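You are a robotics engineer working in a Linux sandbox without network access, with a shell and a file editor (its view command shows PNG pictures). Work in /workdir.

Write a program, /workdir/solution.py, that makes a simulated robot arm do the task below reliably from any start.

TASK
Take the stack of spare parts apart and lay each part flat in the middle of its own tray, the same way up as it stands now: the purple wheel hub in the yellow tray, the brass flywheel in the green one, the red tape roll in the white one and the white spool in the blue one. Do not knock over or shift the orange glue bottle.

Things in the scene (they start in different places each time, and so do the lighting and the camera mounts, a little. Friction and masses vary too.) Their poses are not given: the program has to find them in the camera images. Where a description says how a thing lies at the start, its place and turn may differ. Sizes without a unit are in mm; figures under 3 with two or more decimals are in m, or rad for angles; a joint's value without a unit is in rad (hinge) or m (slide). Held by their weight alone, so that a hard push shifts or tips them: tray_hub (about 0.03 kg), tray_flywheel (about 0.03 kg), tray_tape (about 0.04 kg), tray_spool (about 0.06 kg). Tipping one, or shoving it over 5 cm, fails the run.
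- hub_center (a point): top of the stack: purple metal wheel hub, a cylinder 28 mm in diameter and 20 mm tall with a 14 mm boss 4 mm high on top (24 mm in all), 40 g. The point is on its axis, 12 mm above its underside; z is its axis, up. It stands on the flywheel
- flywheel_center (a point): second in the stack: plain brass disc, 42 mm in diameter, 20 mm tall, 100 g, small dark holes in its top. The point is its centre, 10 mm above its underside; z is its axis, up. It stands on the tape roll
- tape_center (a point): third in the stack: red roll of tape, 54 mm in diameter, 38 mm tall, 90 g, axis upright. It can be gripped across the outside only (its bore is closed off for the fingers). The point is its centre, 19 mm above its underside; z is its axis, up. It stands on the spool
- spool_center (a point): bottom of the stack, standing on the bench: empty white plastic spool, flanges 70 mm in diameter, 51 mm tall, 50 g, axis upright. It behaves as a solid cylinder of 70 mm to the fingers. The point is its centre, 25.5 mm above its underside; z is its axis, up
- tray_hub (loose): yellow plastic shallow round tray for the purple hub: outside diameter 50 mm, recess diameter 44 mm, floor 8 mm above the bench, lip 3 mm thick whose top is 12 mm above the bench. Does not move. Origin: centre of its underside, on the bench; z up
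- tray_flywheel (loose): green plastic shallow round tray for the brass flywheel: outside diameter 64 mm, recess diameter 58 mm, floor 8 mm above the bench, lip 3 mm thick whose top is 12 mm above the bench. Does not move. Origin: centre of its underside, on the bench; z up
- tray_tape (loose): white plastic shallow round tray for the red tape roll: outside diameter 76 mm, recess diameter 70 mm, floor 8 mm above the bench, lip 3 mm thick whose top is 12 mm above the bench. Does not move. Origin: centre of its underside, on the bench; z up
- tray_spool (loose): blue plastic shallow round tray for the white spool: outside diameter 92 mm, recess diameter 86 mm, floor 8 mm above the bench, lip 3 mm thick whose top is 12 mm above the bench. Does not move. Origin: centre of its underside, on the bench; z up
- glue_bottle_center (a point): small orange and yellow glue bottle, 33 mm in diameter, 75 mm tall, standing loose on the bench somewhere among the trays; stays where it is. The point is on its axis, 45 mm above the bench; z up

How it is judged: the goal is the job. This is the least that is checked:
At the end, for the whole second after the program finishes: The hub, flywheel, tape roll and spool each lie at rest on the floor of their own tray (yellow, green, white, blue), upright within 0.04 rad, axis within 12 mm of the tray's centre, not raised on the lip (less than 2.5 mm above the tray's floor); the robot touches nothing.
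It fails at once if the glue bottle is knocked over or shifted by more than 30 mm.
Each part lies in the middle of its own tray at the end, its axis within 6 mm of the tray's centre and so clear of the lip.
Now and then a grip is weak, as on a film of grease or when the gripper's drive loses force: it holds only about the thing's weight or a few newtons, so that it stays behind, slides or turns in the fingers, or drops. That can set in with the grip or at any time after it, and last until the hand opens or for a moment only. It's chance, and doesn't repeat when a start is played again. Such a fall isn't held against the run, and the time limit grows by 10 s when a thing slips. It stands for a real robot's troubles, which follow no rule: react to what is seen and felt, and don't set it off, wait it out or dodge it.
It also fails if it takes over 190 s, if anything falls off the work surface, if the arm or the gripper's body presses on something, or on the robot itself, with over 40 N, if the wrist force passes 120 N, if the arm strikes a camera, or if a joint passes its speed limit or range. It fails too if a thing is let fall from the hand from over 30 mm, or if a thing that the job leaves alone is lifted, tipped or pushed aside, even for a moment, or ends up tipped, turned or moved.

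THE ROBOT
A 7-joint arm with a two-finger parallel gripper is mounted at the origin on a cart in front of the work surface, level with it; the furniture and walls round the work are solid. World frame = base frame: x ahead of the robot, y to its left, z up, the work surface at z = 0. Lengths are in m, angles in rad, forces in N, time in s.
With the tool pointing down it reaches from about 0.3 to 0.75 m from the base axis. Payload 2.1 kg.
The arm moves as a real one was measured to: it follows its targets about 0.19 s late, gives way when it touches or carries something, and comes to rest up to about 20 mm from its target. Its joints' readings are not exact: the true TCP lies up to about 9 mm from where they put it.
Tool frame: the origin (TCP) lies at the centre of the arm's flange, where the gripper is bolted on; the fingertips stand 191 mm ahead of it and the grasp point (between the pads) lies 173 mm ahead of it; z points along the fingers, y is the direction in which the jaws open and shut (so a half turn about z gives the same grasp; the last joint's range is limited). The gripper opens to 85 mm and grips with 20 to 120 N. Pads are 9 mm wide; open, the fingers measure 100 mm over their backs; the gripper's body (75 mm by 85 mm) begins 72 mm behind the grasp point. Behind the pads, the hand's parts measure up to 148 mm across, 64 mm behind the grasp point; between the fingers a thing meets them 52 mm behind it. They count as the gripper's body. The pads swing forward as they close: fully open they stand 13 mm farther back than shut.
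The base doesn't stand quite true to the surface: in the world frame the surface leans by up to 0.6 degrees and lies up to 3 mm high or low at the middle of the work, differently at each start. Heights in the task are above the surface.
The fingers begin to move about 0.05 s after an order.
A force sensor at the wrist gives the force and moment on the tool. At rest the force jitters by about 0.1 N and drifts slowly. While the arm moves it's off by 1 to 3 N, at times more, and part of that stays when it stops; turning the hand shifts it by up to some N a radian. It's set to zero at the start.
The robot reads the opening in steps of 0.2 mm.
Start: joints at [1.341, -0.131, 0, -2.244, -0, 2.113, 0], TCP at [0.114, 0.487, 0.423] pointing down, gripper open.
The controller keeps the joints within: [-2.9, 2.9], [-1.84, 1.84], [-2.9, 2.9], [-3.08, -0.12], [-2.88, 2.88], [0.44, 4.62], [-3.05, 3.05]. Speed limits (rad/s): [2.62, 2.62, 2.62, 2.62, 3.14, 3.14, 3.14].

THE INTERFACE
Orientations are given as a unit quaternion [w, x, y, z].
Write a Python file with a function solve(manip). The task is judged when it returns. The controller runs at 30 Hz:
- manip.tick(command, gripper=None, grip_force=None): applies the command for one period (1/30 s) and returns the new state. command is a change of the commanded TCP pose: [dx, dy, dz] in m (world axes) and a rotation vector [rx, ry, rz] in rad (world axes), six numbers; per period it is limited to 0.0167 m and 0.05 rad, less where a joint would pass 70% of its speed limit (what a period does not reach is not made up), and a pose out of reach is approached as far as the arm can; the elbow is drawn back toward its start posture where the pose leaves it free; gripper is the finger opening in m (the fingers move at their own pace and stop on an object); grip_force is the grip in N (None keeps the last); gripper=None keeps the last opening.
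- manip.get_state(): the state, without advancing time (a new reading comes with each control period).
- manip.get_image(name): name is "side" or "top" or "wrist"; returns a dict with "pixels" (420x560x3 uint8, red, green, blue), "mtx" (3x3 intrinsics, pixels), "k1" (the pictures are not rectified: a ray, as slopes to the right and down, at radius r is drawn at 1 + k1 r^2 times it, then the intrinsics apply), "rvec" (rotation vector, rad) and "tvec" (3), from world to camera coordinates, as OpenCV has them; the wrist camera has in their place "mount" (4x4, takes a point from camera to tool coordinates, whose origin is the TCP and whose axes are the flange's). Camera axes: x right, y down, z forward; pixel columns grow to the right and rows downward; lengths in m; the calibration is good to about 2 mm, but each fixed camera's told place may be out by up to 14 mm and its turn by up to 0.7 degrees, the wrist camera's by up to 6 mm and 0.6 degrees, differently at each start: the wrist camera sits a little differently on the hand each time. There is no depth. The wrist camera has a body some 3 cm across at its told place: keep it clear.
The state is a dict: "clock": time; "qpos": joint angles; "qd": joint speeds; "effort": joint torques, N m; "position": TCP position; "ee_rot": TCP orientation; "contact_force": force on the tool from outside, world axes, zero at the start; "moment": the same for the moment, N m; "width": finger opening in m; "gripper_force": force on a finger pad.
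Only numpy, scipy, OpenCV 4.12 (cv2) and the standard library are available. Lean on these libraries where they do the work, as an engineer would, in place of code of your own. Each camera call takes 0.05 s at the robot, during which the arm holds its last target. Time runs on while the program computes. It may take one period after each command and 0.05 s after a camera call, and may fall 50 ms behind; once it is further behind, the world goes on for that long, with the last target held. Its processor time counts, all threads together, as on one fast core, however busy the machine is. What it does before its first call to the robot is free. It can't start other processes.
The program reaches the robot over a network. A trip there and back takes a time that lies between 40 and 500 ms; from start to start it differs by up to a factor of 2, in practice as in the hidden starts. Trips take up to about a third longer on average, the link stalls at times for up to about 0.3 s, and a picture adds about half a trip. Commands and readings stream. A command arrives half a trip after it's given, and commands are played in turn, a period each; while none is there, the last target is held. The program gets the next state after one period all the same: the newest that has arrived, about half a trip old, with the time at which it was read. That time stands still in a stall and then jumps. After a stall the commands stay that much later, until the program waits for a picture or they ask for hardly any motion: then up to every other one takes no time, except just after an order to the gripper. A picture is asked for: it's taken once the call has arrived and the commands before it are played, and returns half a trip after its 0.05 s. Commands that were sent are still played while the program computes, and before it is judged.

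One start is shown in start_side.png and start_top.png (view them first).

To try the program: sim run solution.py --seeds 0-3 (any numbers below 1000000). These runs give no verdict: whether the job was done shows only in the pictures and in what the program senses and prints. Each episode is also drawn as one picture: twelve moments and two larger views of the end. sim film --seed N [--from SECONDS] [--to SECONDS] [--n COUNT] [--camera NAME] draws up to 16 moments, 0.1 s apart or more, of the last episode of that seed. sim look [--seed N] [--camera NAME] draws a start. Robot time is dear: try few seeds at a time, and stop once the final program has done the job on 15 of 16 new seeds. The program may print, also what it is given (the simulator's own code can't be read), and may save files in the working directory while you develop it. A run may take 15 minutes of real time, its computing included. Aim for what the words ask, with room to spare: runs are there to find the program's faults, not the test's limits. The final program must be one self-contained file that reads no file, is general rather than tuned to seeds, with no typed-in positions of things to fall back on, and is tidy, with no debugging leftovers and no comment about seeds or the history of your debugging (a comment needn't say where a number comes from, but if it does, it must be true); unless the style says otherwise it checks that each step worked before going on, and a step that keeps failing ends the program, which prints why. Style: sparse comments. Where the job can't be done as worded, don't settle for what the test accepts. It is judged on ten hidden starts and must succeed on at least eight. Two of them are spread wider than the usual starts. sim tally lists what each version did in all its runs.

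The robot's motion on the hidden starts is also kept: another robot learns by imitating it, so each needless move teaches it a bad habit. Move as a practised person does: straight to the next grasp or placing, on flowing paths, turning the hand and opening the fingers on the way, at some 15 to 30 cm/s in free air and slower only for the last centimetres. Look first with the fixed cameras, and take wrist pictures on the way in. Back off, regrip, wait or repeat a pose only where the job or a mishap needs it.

View /workdir/start_side.png

View /workdir/start_top.png

```bash
cd /workdir; ls -la; sim --help; sim run --help; sim film --help; sim look --help; nproc; python3 -c "import scipy,sys;print(scipy.__version__,sys.version)"; python3 -c "import matplotlib"
```

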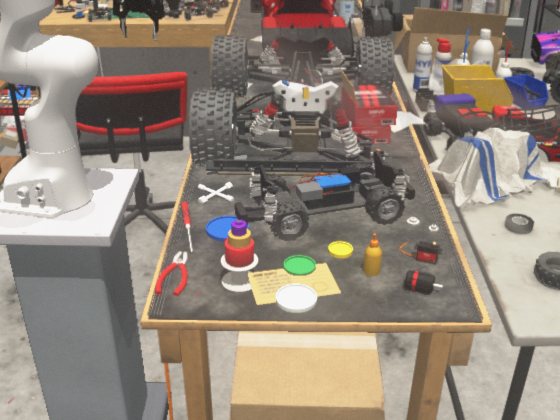

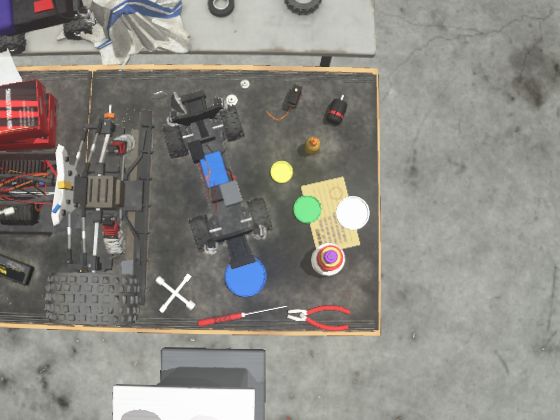

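```text
total 684
drwxr-xr-x  3 agent agent   4096 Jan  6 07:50 .
drwxr-xr-x 23 root  root    4096 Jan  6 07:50 ..
drwxr-xr-x  2 agent agent   4096 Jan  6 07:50 pics
-rw-r--r--  1 agent agent 376789 Jan  1  1970 start_side.png
-rw-r--r--  1 agent agent 310604 Jan  1  1970 start_top.png
usage: sim [-h] {run,look,film,tally} ...

positional arguments:
  {run,look,film,tally}

options:
  -h, --help            show this help message and exit
usage: sim run [-h] [--seeds SEEDS] [--film] program

positional arguments:
  program

options:
  -h, --help     show this help message and exit
  --seeds SEEDS
  --film
usage: sim film [-h] [--seed SEED] [--from START] [--to STOP] [--n N]
                [--camera CAMERA]

options:
  -h, --help       show this help message and exit
  --seed SEED
  --from START
  --to STOP
  --n N
  --camera CAMERA
usage: sim look [-h] [--seed SEED] [--camera CAMERA]

options:
  -h, --help       show this help message and exit
  --seed SEED
  --camera CAMERA
4
1.16.1 3.13.15 (main, Aug  5 2026, 12:25:43) [GCC 15.3.0]
Traceback (most recent call last):
  File "<string>", line 1, in <module>
    import matplotlib
ModuleNotFoundError: No module named 'matplotlib'
```

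```bash
cd /workdir; for s in 0 1 2; do sim look --seed $s; done; sim look --seed 0 --camera wrist; ls -la pics; sim tally
```

```text
picture: /workdir/pics/look_1.png
picture: /workdir/pics/look_2.png
picture: /workdir/pics/look_3.png
picture: /workdir/pics/look_4.png
total 1452
drwxr-xr-x 2 agent agent   4096 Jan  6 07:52 .
drwxr-xr-x 3 agent agent   4096 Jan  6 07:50 ..
-rw-r--r-- 1 agent agent 381430 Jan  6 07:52 look_1.png
-rw-r--r-- 1 agent agent 378605 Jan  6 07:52 look_2.png
-rw-r--r-- 1 agent agent 385913 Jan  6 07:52 look_3.png
-rw-r--r-- 1 agent agent 321296 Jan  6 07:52 look_4.png
no runs yet
```

```bash
cd /workdir; for s in 0 1 2 3 4 5 6 7 8 9 10 11; do sim look --seed $s --camera top; done; python3 -c "
import cv2,numpy as np
ims=[cv2.imread(f'pics/look_{i}.png') for i in range(5,17)]
print(ims[0].shape)
ims=[cv2.resize(i[50:350,130:410],None,fx=1.6,fy=1.6) for i in ims]
cv2.imwrite('m.png',np.vstack([np.hstack(ims[i:i+4]) for i in (0,4,8)]))
ims=[cv2.imread(f'pics/look_{i}.png') for i in range(1,5)]
cv2.imwrite('m2.png',np.vstack([np.hstack(ims[i:i+2]) for i in (0,2)]))
"
```

View /workdir/m.png

View /workdir/m2.png

```text
picture: /workdir/pics/look_5.png
picture: /workdir/pics/look_6.png
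picture: /workdir/pics/look_7.png
picture: /workdir/pics/look_8.png
picture: /workdir/pics/look_9.png
picture: /workdir/pics/look_10.png
picture: /workdir/pics/look_11.png
picture: /workdir/pics/look_12.png
picture: /workdir/pics/look_13.png
picture: /workdir/pics/look_14.png
picture: /workdir/pics/look_15.png
picture: /workdir/pics/look_16.png
(420, 560, 3)
```

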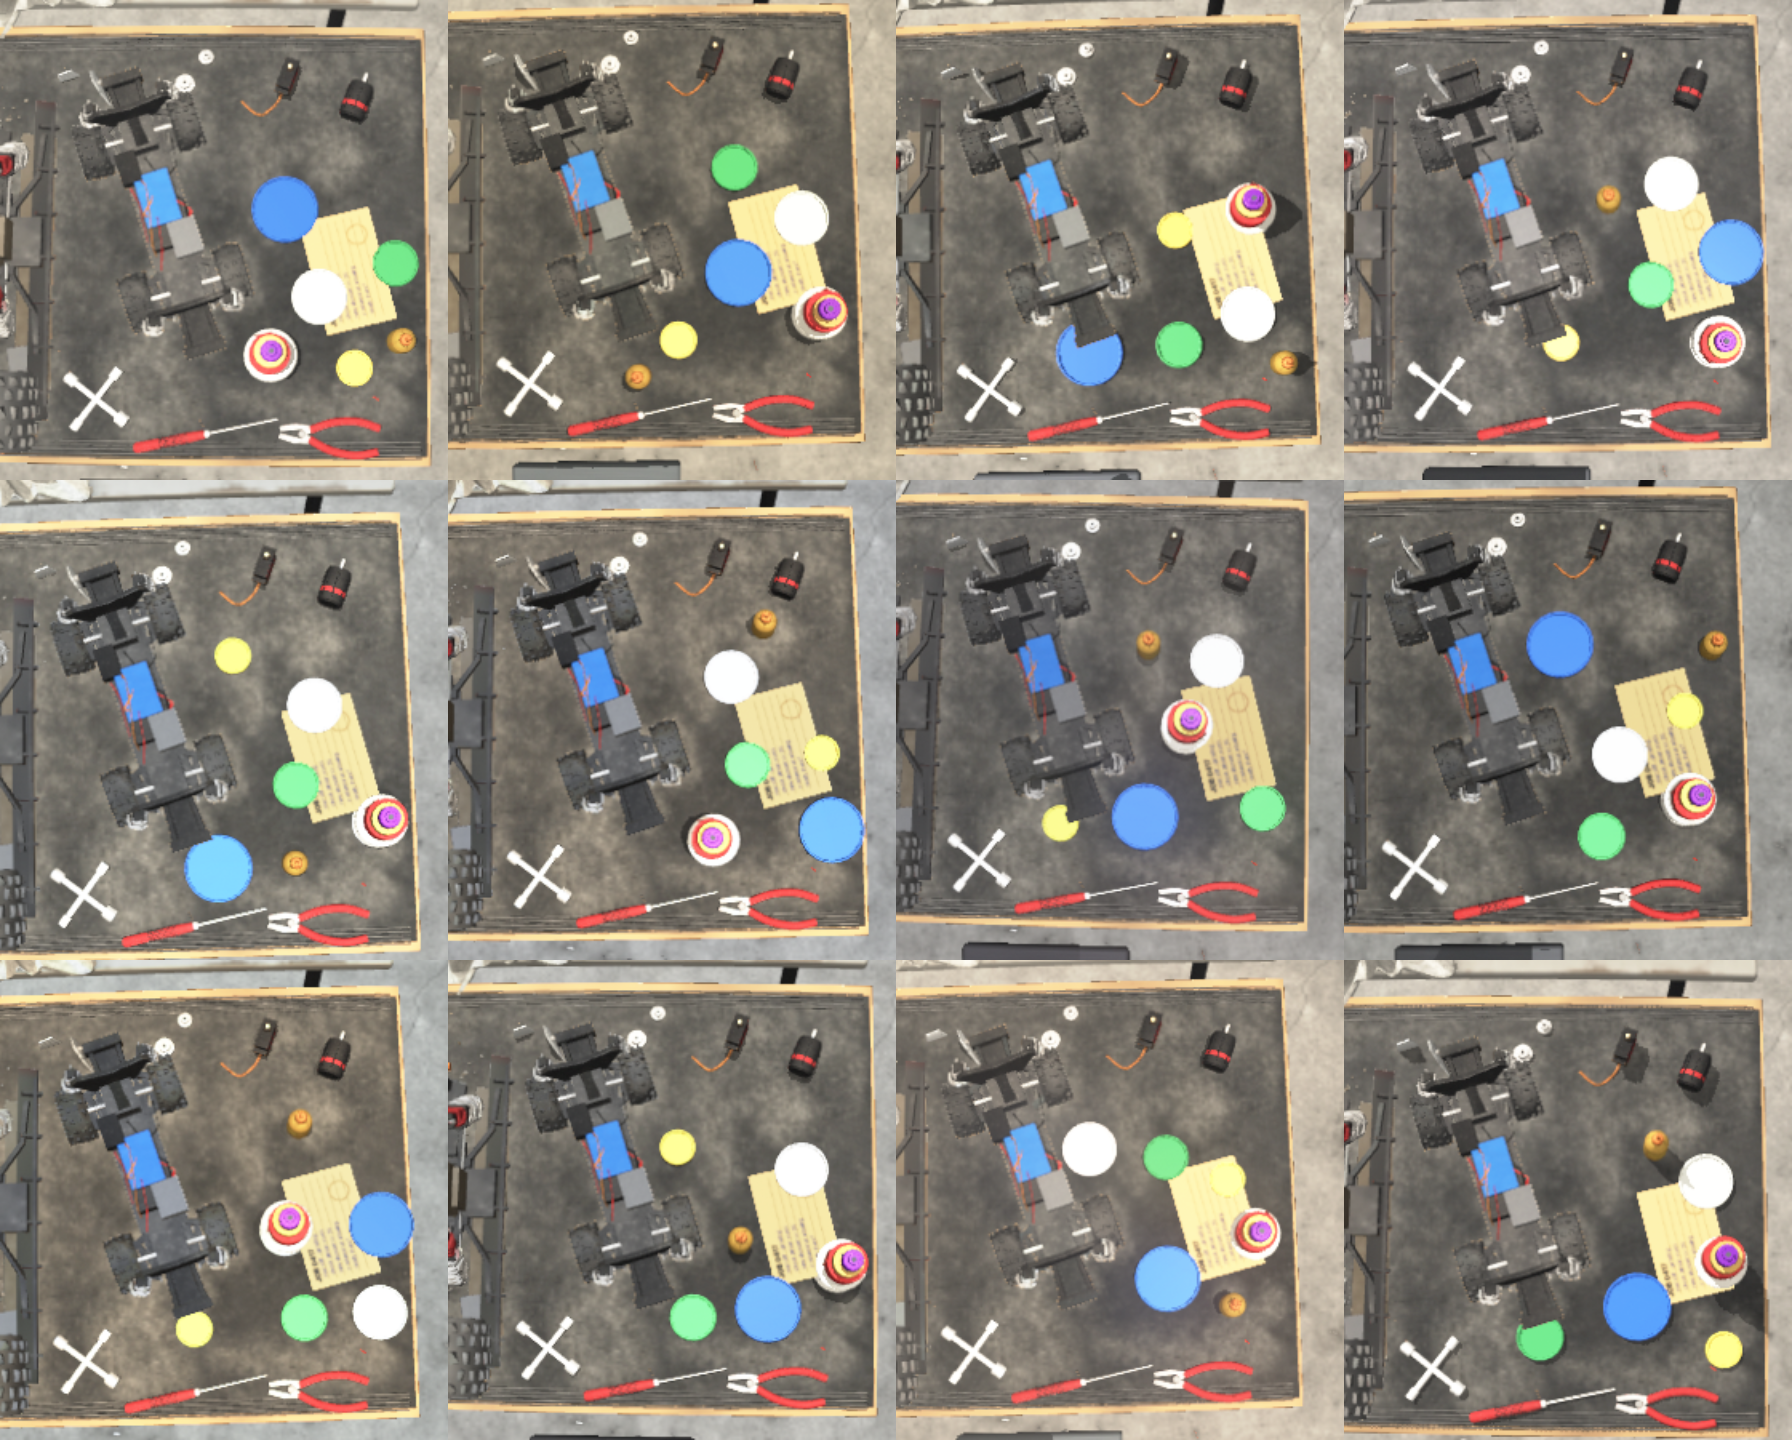

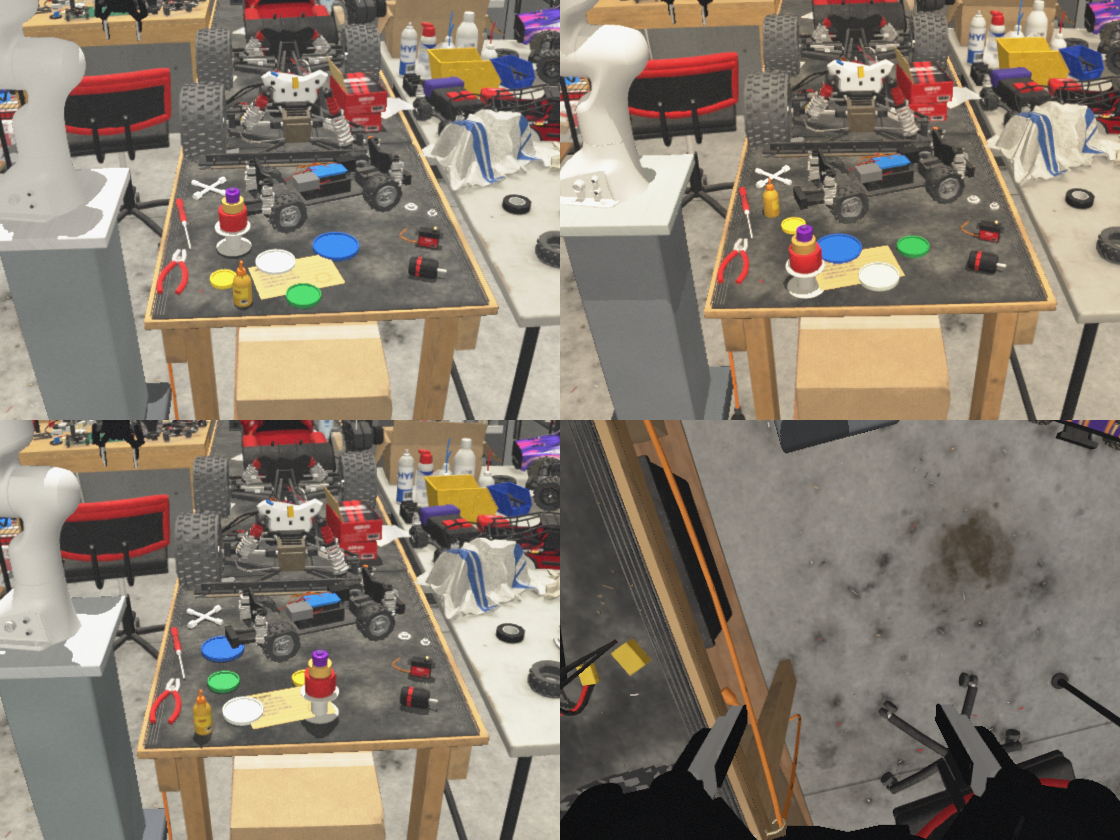

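```bash
cd /workdir; mkdir -p dev data; cat > dev/probe0.py <<'E'
import numpy as np, pickle, time
def solve(m):
    s=m.get_state(); print(s)
    out={}
    for n in ('top','side','wrist'):
        im=m.get_image(n); out[n]=im
        print(n,{k:v for k,v in im.items() if k!='pixels'}, m.get_state()['clock'])
    for i in range(5): print(m.tick([0]*6)['clock'])
    pickle.dump(out,open('/workdir/data/p0.pkl','wb'))
E
sim run dev/probe0.py --seeds 2; ls data pics
```

```text
seed 2: ran (2.16 s)
  peaks (forces smoothed over 0.04 s; joint_speed as a share of its limit): {'wrist_N': 0.03, 'joint_speed': 0.0}
  printed:
    {'clock': 0.0, 'qpos': array([ 1.34105651e+00, -1.28367734e-01,  3.06392918e-05, -2.24486372e+00,
           -3.00500365e-05,  2.11271814e+00,  9.12159034e-06]), 'qd': array([4.44256719e-04, 4.41356742e-04, 4.91185260e-04, 9.01710207e-05,
           4.42384403e-04, 2.04455945e-04, 5.60695578e-05]), 'effort': array([-1.40419263e-03, -2.71106048e+01, -1.18797417e-01,  2.34481163e+01,
            6.81566924e-01,  2.48615643e+00, -2.04710788e-02]), 'position': array([0.11385099, 0.48687747, 0.42081941]), 'ee_rot': array([ 0.00118541,  0.78348068,  0.62141327, -0.00147072]), 'contact_force': array([0., 0., 0.]), 'moment': array([ 0.00071896,  0.00375087, -0.00204287]), 'gripper_force': 0.0, 'width': 0.085466}
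    top {'mtx': array([[635.37868549,   0.        , 283.84117862],
           [  0.        , 635.37868549, 210.89495558],
           [  0.        ,   0.        ,   1.        ]]), 'k1': -0.20020296688242314, 'rvec': array([ 2.12035782, -2.18805419,  0.11223913]), 'tvec': array([-0.17762647,  0.55325154,  1.37934188])} 0.1583
    side {'mtx': array([[672.68519639,   0.        , 287.38712578],
           [  0.        , 672.68519639, 200.44811788],
           [  0.        ,   0.        ,   1.        ]]), 'k1': -0.13394367886181935, 'rvec': array([ 2.07543607, -0.04120326,  0.01228522]), 'tvec': array([-0.55898272,  0.02449352,  1.52931927])} 0.375
    wrist {'mtx': array([[385.75690171,   0.        , 276.81871328],
           [  0.        , 385.75690171, 211.29300396],
           [  0.        ,   0.        ,   1.        ]]), 'k1': -0.039341111523211174, 'mount': array([[ 7.38779532e-04,  9.57552835e-01,  2.88256868e-01,
            -8.24125572e-02],
           [-9.99999076e-01,  1.03643681e-03, -8.79993443e-04,
             5.80756050e-04],
           [-1.14140024e-03, -2.88255951e-01,  9.57552716e-01,
             1.86293152e-02],
           [ 0.00000000e+00,  0.00000000e+00,  0.00000000e+00,
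             1.00000000e+00]])} 0.5833
    0.6167
    0.65
    0.675
    0.7167
    0.7417
seed 2 drawn, picture: /workdir/pics/film_1_2.png
1 run
data:
p0.pkl

pics:
film_1_2.png
look_1.png
look_10.png
look_11.png
look_12.png
look_13.png
look_14.png
look_15.png
look_16.png
look_2.png
look_3.png
look_4.png
look_5.png
look_6.png
look_7.png
look_8.png
look_9.png
```

```bash
cd /workdir; cat > dev/v0.py <<'E'
import pickle,cv2,numpy as np
d=pickle.load(open('data/p0.pkl','rb'))
outs=[]
for n in('top','side'):
    c=d[n];R=cv2.Rodrigues(c['rvec'])[0];print(n,-R.T@c['tvec'])
    X,Y=np.meshgrid(np.arange(900,200,-1.)/1e3,np.arange(300,-400,-1.)/1e3,indexing='ij')
    P=np.stack([X,Y,0*X+.01],-1).reshape(-1,3)
    uv=cv2.projectPoints(P,c['rvec'],c['tvec'],c['mtx'],np.array([c['k1'],0,0,0]))[0].reshape(700,700,2).astype('f4')
    o=cv2.remap(c['pixels'][...,::-1],uv,None,cv2.INTER_CUBIC)
    for k in range(0,700,100):
        cv2.line(o,(k,0),(k,699),(0,255,255));cv2.line(o,(0,k),(699,k),(0,255,255))
        cv2.putText(o,str(300-k),(k+2,12),0,.4,(0,255,255));cv2.putText(o,str(900-k),(2,k+24),0,.4,(0,255,255))
    outs.append(o)
cv2.imwrite('m.png',np.hstack(outs))
E
python3 dev/v0.py
```

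View /workdir/m.png

```text
top [ 0.38169413 -0.21129929  1.43174182]
side [ 0.51922962 -1.3453221   0.75656334]
```

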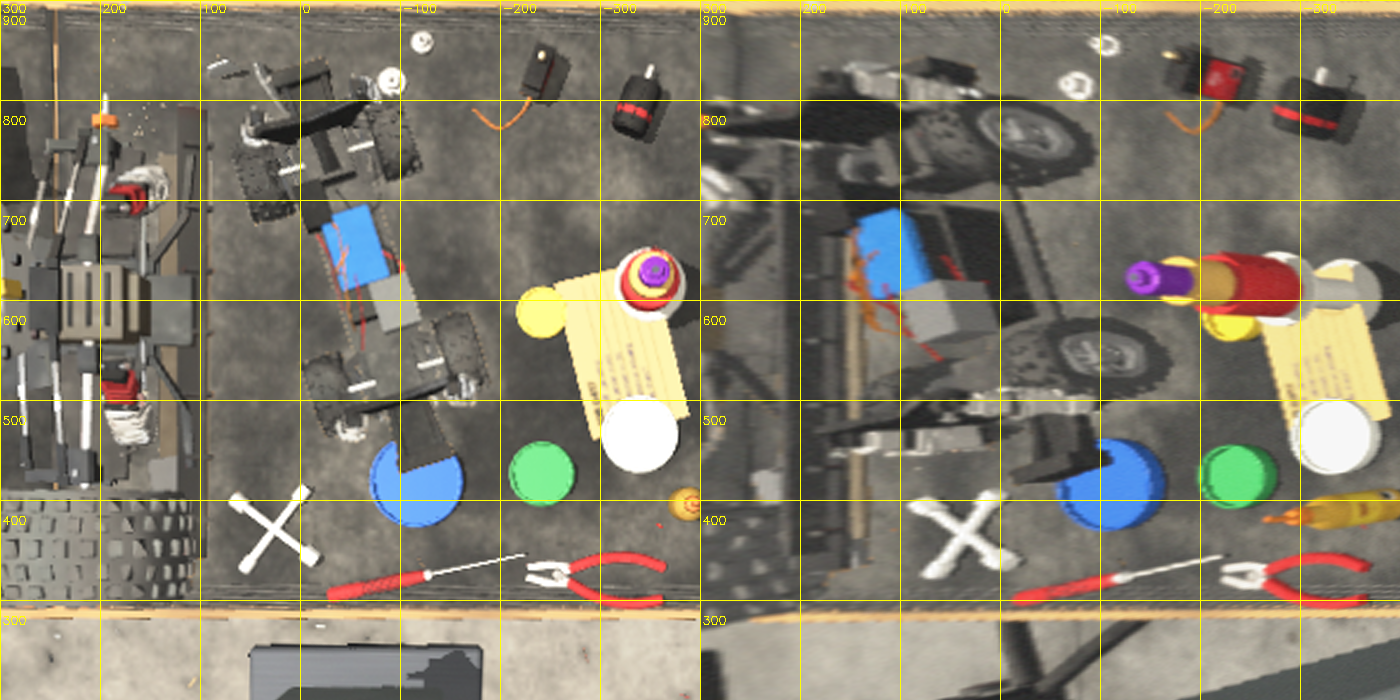

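```bash
cd /workdir; cat > dev/probe1.py <<'E'
import numpy as np, pickle
from scipy.spatial.transform import Rotation as Ro
def rot(s): return Ro.from_quat(s['ee_rot'],scalar_first=True)
def down(y): return Ro.from_euler('z',y)*Ro.from_euler('x',np.pi)
def solve(m):
    s=m.get_state(); log=[]; ims=[]
    st=dict(p=s['position'].copy(),R=rot(s))
    def tick(p,R,g=None):
        d=np.r_[p-st['p'],(R*st['R'].inv()).as_rotvec()]
        s=m.tick(d,gripper=g); st['p']=p.copy(); st['R']=R
        log.append((p.copy(),R.as_quat(),s)); return s
    def go(p,yaw,T,g=None,guard=None):
        p=np.array(p,float);p0=st['p'].copy();R0=st['R'];rv=(down(yaw)*R0.inv()).as_rotvec();n=int(T*30)
        f0=m.get_state()['contact_force']
        for i in range(1,n+1):
            u=i/n;u=u*u*(3-2*u) if not guard else u
            s=tick(p0+(p-p0)*u,Ro.from_rotvec(rv*u)*R0,g)
            if guard and s['contact_force'][2]-f0[2]>guard: print('contact',s['position'],s['contact_force']);return
    def wait(T,g=None):
        for i in range(int(T*30)): tick(st['p'],st['R'],g)
    def pic():
        a=m.get_state();im=m.get_image('wrist');b=m.get_state();ims.append((im,a,b,len(log)))
        print(len(ims)-1,a['clock'],b['clock'],np.round(b['position']-st['p'],4),np.round((rot(b)*st['R'].inv()).as_rotvec(),4),b['width'],b['contact_force'].round(1))
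    fixed={n:m.get_image(n) for n in('top','side')}
    pic()
    go([.38,.1,.5],.3,2.0); go([.56,-.3,.48],0,2.0); pic(); wait(1); pic()
    go([.61,-.34,.40],0,1.0); pic(); wait(1); pic()
    go([.61,-.34,.35],0,.7,.06); wait(1); pic()
    go([.59,-.24,.36],0,1.,.04); wait(1); pic()
    go([.59,-.24,.27],0,1.,.028); wait(1); pic()
    go([.59,-.24,.36],0,.7,0);go([.43,-.24,.33],0,1.,0); wait(1); pic()
    go([.445,-.12,.33],0,1.); wait(1); pic()
    go([.445,-.12,.28],0,1.); wait(.5); pic()
    go([.445,-.12,.17],0,4.,guard=5); wait(.5);pic()
    go([.445,-.12,.33],0,1.); wait(.5)
    for k in range(5):
        go(st['p']+[.002,0,0],0,.2); wait(.5)
    pickle.dump((fixed,ims,log),open('/workdir/data/p1.pkl','wb'))
E
sim run dev/probe1.py --seeds 2; python3 -c "
import pickle,cv2,numpy as np
f,ims,log=pickle.load(open('data/p1.pkl','rb'))
I=[i[0]['pixels'][...,::-1] for i in ims]
cv2.imwrite('m.png',np.vstack([np.hstack(I[i:i+3]) for i in (0,3,6,9)]))
"
```

View /workdir/m.png

```text
seed 2: ran (32.17 s)
  peaks (forces smoothed over 0.04 s; joint_speed as a share of its limit): {'wrist_N': 9.52, 'joint_speed': 0.31}
  printed:
    0 0.375 0.5833 [ 0. -0.  0.] [ 0.      0.     -0.0001] 0.085466 [0.1 0.  0. ]
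    1 4.5833 4.8 [-0.0088  0.0056 -0.0049] [-0.0168 -0.0126 -0.0158] 0.085466 [-1.2 -1.1 -0.3]
    2 5.8 6.0167 [ 0.0001  0.0017 -0.0073] [ 0.0054 -0.0184 -0.0051] 0.085466 [-2.  -0.9  0.1]
    3 7.0167 7.2333 [-0.0077  0.0072 -0.0039] [-0.0009  0.0176 -0.0152] 0.085466 [-1.6 -1.2 -0.2]
    4 8.2333 8.45 [-0.0029  0.0035 -0.0046] [ 0.0121  0.0028 -0.0064] 0.085466 [-1.7 -1.1 -0.1]
    5 10.1417 10.3667 [ 0.001   0.0002 -0.0044] [0.0134 0.0065 0.0079] 0.05994700000000001 [-1.9 -1.   0.1]
    6 12.3667 12.5833 [ 0.0054 -0.0031 -0.0058] [0.0219 0.0062 0.0153] 0.040015 [-1.5 -1.1 -0.1]
    7 14.5833 14.8 [-0.0006 -0.0017 -0.0029] [0.0158 0.0061 0.0117] 0.027935 [-1.8 -0.9 -0.1]
    8 17.5 17.7167 [ 0.0055 -0.0002 -0.0041] [ 0.0198  0.0092 -0.0236] 0.0 [-1.8 -1.1 -0.2]
    9 19.7167 20.075 [ 0.0045 -0.0033 -0.0043] [0.0116 0.0159 0.0185] 0.0 [-1.6 -1.  -0.2]
    10 21.575 21.7917 [-0.0008 -0.0017  0.    ] [0.0132 0.008  0.0157] 0.0 [-1.8 -0.9  0.2]
    contact [ 0.44388227 -0.12167939  0.20243245] [-7.69009589  0.80049899 20.54504153]
    11 25.525 25.7667 [-0.0006 -0.0018  0.0114] [0.0109 0.0005 0.0129] -0.0 [-3.8 -0.4  7.2]
seed 2 drawn, picture: /workdir/pics/film_2_2.png
1 run
```

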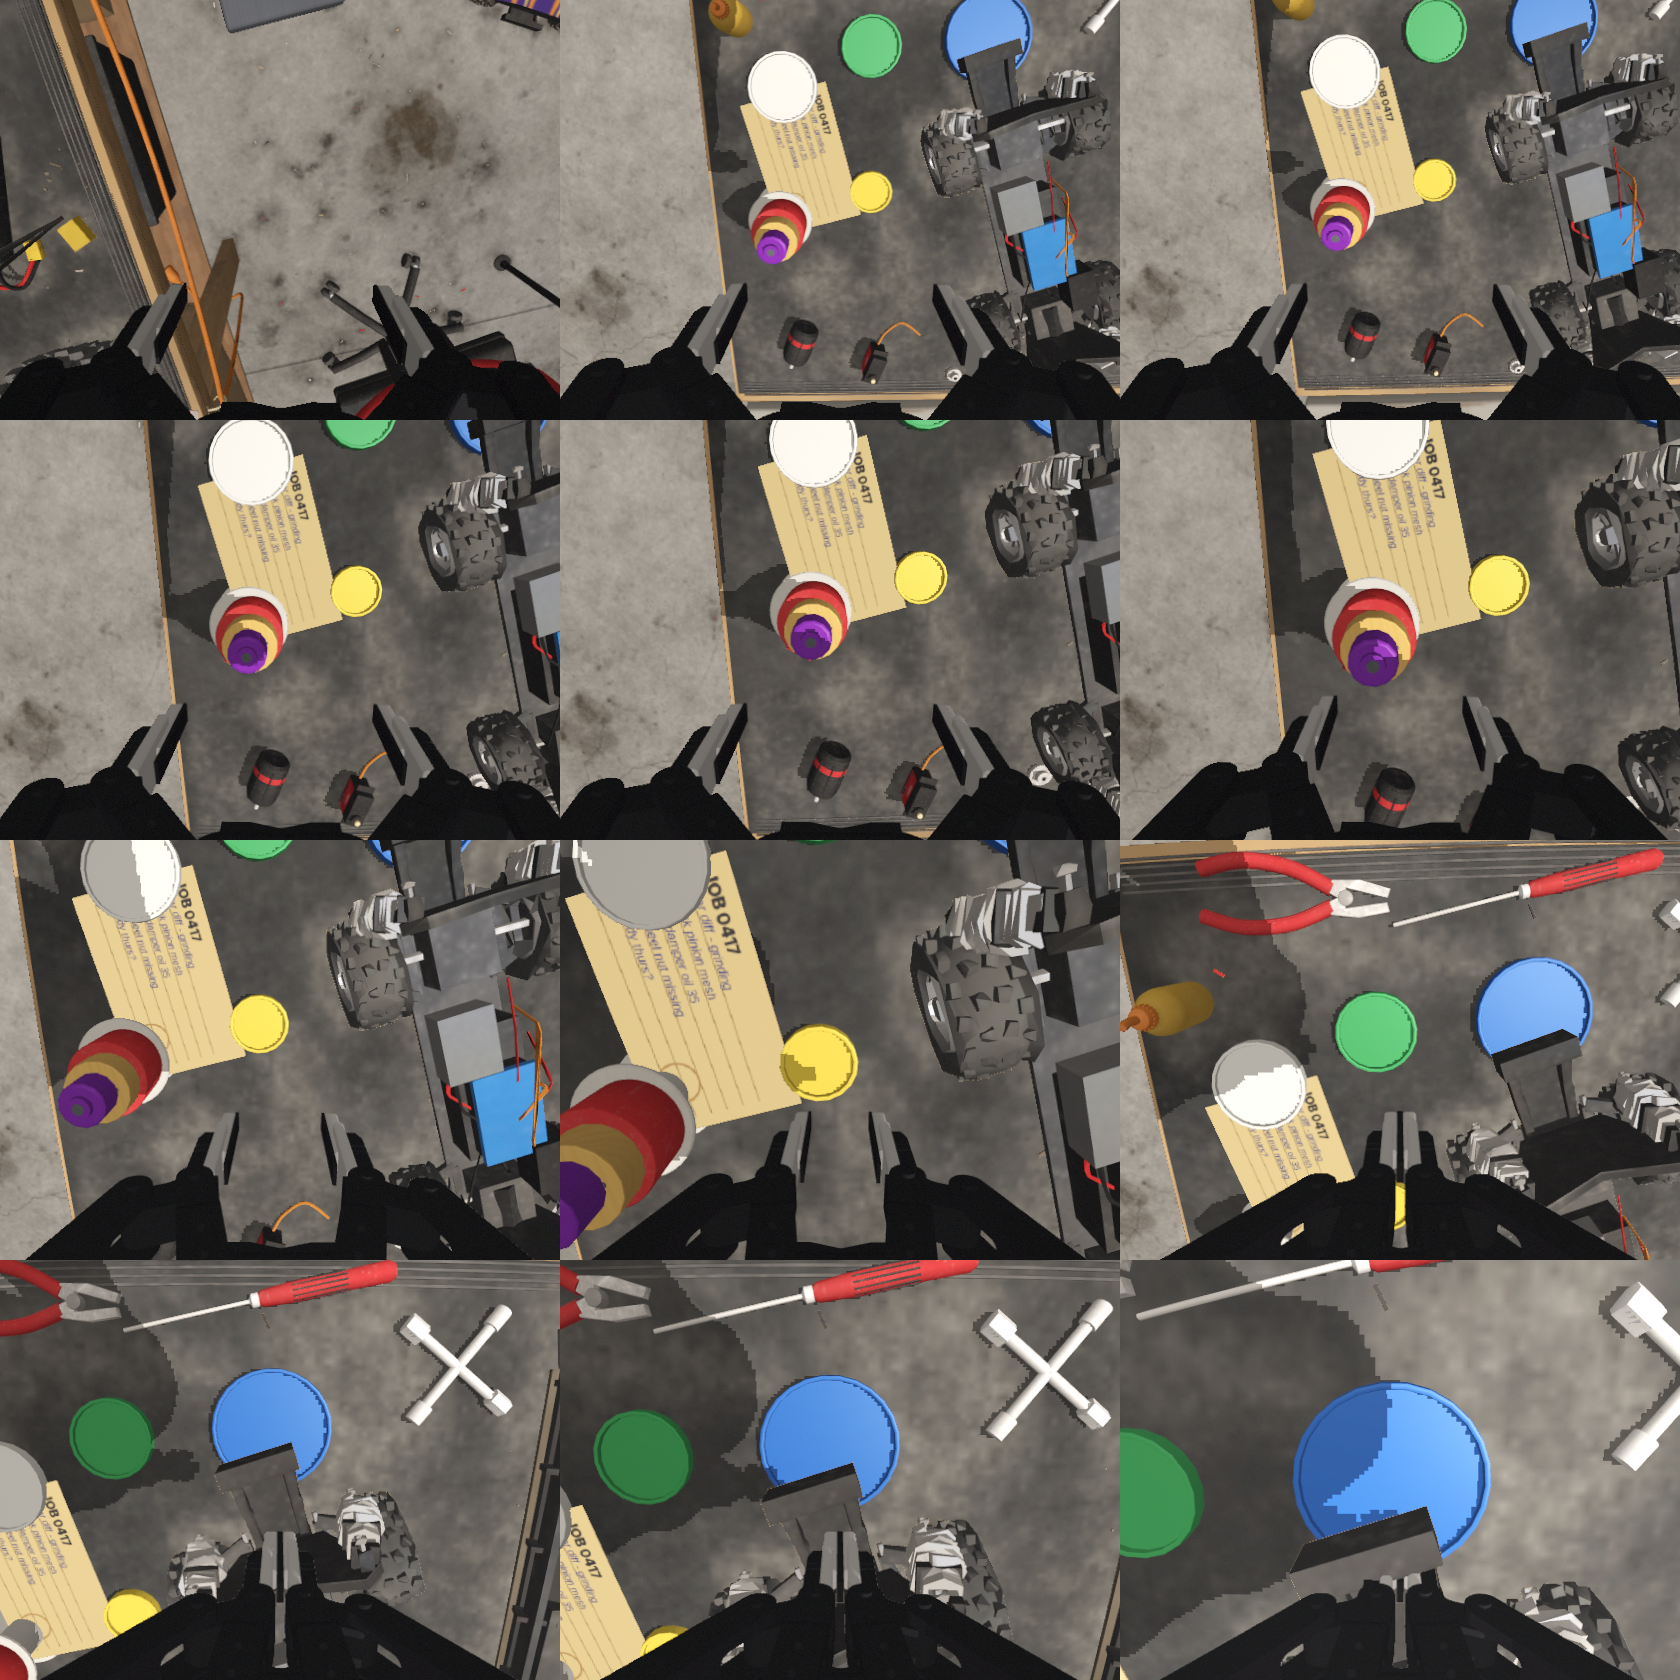

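```bash
cd /workdir; cat > dev/plot.py <<'E'
import cv2,numpy as np
def plot(t,series,fn='m.png',W=1700,H=260):
    out=[]
    for name,Y in series:
        Y=np.asarray(Y,float).reshape(len(t),-1);im=np.full((H,W,3),255,np.uint8)
        lo,hi=np.nanmin(Y),np.nanmax(Y);hi+=1e-9
        X=(t-t[0])/(t[-1]-t[0])*(W-60)+55
        for s in range(int(t[0])+1,int(t[-1])+1):
            x=int((s-t[0])/(t[-1]-t[0])*(W-60)+55);cv2.line(im,(x,0),(x,H),(225,225,225));cv2.putText(im,str(s),(x,H-3),0,.35,(0,0,0))
        step=10**np.floor(np.log10((hi-lo)/2.));step*=[1,2,5][int(((hi-lo)/step>8))+int(((hi-lo)/step>16))]
        for v in np.arange(np.ceil(lo/step)*step,hi,step):
            y=int(H-15-(v-lo)/(hi-lo)*(H-30));cv2.line(im,(50,y),(W,y),(210,210,210));cv2.putText(im,'%.3g'%v,(0,y+4),0,.4,(0,0,0))
        for k in range(Y.shape[1]):
            cv2.polylines(im,[np.c_[X,H-15-(Y[:,k]-lo)/(hi-lo)*(H-30)].astype('i4')],False,[(0,0,255),(0,160,0),(255,0,0),(0,0,0),(200,0,200),(0,160,200),(200,160,0)][k],1,cv2.LINE_AA)
        cv2.putText(im,name,(60,14),0,.5,(0,0,0));out.append(im)
    cv2.imwrite(fn,np.vstack(out))
E
cat > dev/a1.py <<'E'
import pickle,numpy as np
from plot import plot
from scipy.spatial.transform import Rotation as Ro
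f,ims,log=pickle.load(open('data/p1.pkl','rb'))
t=np.array([l[2]['clock'] for l in log]);C=np.array([l[0] for l in log]);P=np.array([l[2]['position'] for l in log])
Rc=Ro.from_quat([l[1] for l in log]);R=Ro.from_quat([l[2]['ee_rot'] for l in log],scalar_first=True)
Cd=np.stack([np.interp(t-.33,t,C[:,k]) for k in range(3)],1)
G=P+R.apply([0,0,.18]);Gd=Cd-[0,0,.18]
plot(t,[('cmd',C),('err',(P-Cd)*1e3),('tip err',(G-Gd)*1e3),('rot',((R*Rc.inv()).as_rotvec()*1e3).clip(-40,40)),('F',np.array([l[2]['contact_force'] for l in log]).clip(-8,8)),('qd',np.array([l[2]['qd'] for l in log]).clip(-.1,.1))])
for i in range(len(t)):
    if 24.9<t[i]<25.9: print(round(t[i],3),C[i].round(4),P[i].round(4),log[i][2]['contact_force'].round(1))
E
python3 dev/a1.py
```

View /workdir/m.png

```text
24.925 [ 0.445  -0.12    0.1938] [ 0.444  -0.1217  0.2049] [-1.8 -0.6 -0.1]
24.958 [ 0.445  -0.12    0.1929] [ 0.4439 -0.1217  0.2039] [-1.6 -0.4 -0.1]
24.992 [ 0.445 -0.12   0.192] [ 0.4439 -0.1216  0.203 ] [-1.7 -0.2 -0. ]
25.025 [ 0.445  -0.12    0.1911] [ 0.4439 -0.1217  0.2024] [-7.7  0.8 20.5]
25.058 [ 0.445  -0.12    0.1911] [ 0.444  -0.1217  0.2026] [-1.9 -1.   2. ]
25.092 [ 0.445  -0.12    0.1911] [ 0.444  -0.1218  0.2025] [-4.5 -0.2  8.8]
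25.125 [ 0.445  -0.12    0.1911] [ 0.444  -0.1218  0.2025] [-2.9 -0.4  5.2]
25.158 [ 0.445  -0.12    0.1911] [ 0.4441 -0.1217  0.2026] [-3.3 -0.5  5.8]
25.192 [ 0.445  -0.12    0.1911] [ 0.4441 -0.1218  0.2026] [-3.4 -0.4  6. ]
25.225 [ 0.445  -0.12    0.1911] [ 0.4442 -0.1218  0.2025] [-3.9 -0.2  7.2]
25.258 [ 0.445  -0.12    0.1911] [ 0.4442 -0.1219  0.2026] [-3.6 -0.5  7.1]
25.292 [ 0.445  -0.12    0.1911] [ 0.4443 -0.1219  0.2025] [-3.9 -0.3  7.1]
25.325 [ 0.445  -0.12    0.1911] [ 0.4443 -0.1219  0.2025] [-3.9 -0.4  7. ]
25.358 [ 0.445  -0.12    0.1911] [ 0.4443 -0.1219  0.2025] [-4.  -0.4  7.2]
25.392 [ 0.445  -0.12    0.1911] [ 0.4443 -0.1219  0.2025] [-3.8 -0.3  7.2]
25.425 [ 0.445  -0.12    0.1911] [ 0.4443 -0.1219  0.2025] [-3.9 -0.4  7.2]
25.458 [ 0.445  -0.12    0.1911] [ 0.4443 -0.1219  0.2025] [-3.8 -0.4  7.2]
25.492 [ 0.445  -0.12    0.1911] [ 0.4444 -0.1219  0.2025] [-3.9 -0.5  7.3]
25.525 [ 0.445  -0.12    0.1911] [ 0.4444 -0.1218  0.2025] [-3.8 -0.3  7.4]
25.792 [ 0.445  -0.12    0.1915] [ 0.4444 -0.1218  0.2025] [-4.  -0.4  7.3]
25.833 [ 0.445  -0.12    0.1929] [ 0.4444 -0.1219  0.2025] [-3.8 -0.5  7.3]
25.867 [ 0.445 -0.12   0.195] [ 0.4444 -0.1219  0.2025] [-3.6 -0.4  7.3]
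```

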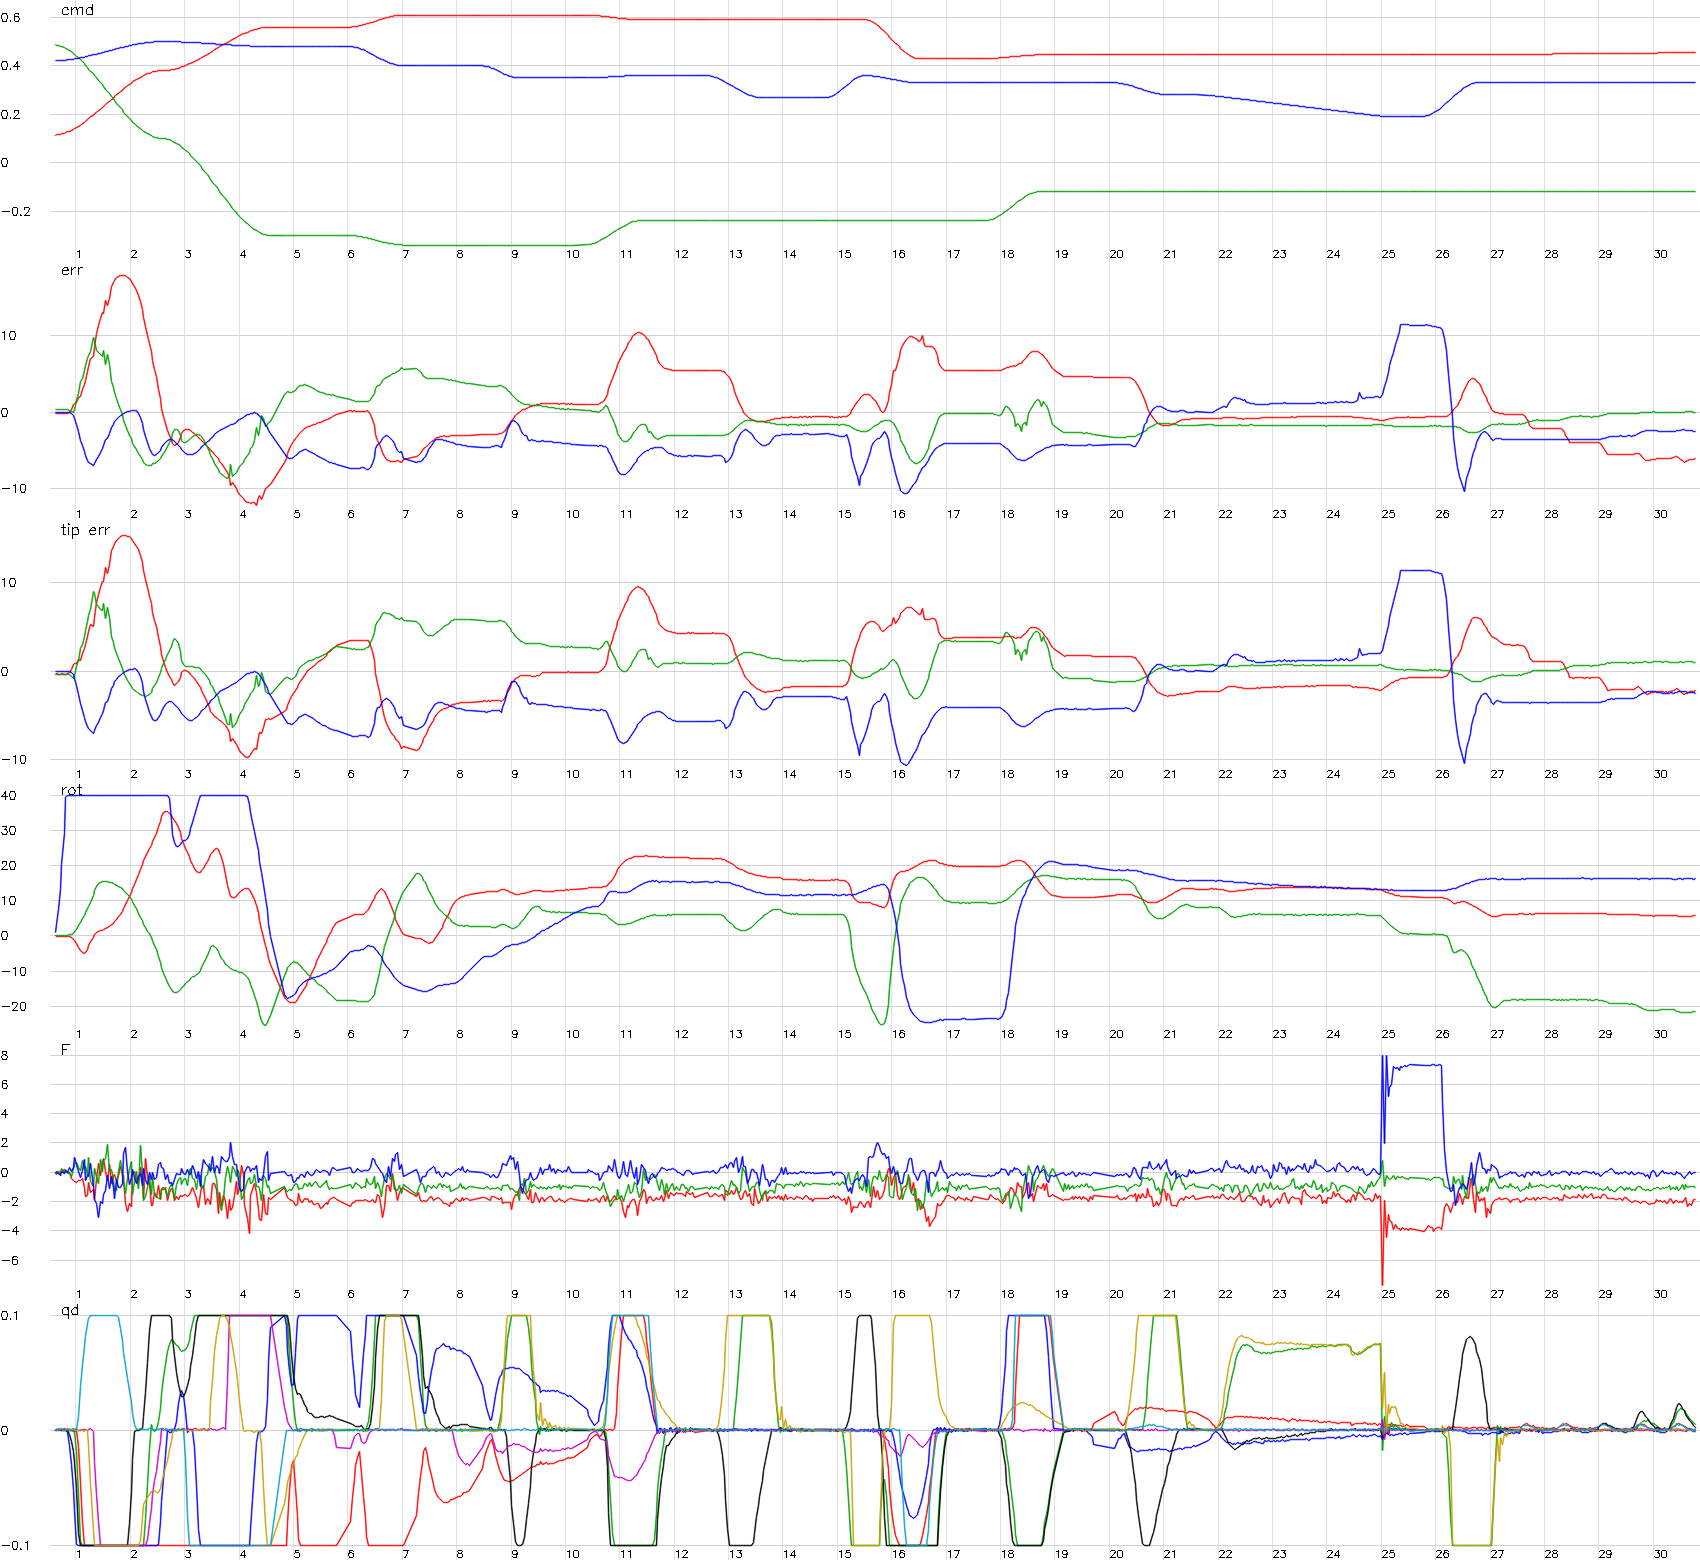

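```bash
cd /workdir; cat > dev/a2.py <<'E'
import pickle,numpy as np,cv2
f,ims,log=pickle.load(open('data/p1.pkl','rb'))
def crop(i,x,y,w=140,h=110,s=6,g=.6):
    im=ims[i][0];I=im['pixels'][y:y+h,x:x+w,::-1]
    I=(255*(I/255.)**g).astype('u1')
    I=cv2.resize(I,None,fx=s,fy=s,interpolation=cv2.INTER_NEAREST)
    W=ims[i][2]['width'];T=np.linalg.inv(im['mount'])
    zt=.191-.013*(W/.085)**2.5
    P=np.array([[a*.0045,b*W/2,z] for a in(-1,1) for b in(-1,1) for z in(zt,zt-.036)])
    uv=cv2.projectPoints(P,cv2.Rodrigues(T[:3,:3])[0],T[:3,3],im['mtx'],np.array([im['k1'],0,0,0]))[0][:,0]
    for u in uv: cv2.circle(I,tuple(((u-[x,y]+.5)*s).astype(int)),3,(0,0,255),-1)
    return I
cv2.imwrite('m.png',np.vstack([np.hstack([crop(0,90,270),crop(0,340,270)]),np.hstack([crop(8,210,260),crop(7,210,260)]),np.hstack([crop(5,190,155,g=1),crop(5,300,110,g=1)])]))
E
python3 dev/a2.py; for s in $(seq 12 41); do sim look --seed $s --camera top >/dev/null; done; for s in $(seq 0 7); do sim look --seed $s --camera wrist; done;  ls pics | wc -l
```

View /workdir/m.png

```text
picture: /workdir/pics/look_47.png
picture: /workdir/pics/look_48.png
picture: /workdir/pics/look_49.png
picture: /workdir/pics/look_50.png
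picture: /workdir/pics/look_51.png
picture: /workdir/pics/look_52.png
picture: /workdir/pics/look_53.png
picture: /workdir/pics/look_54.png
56
```

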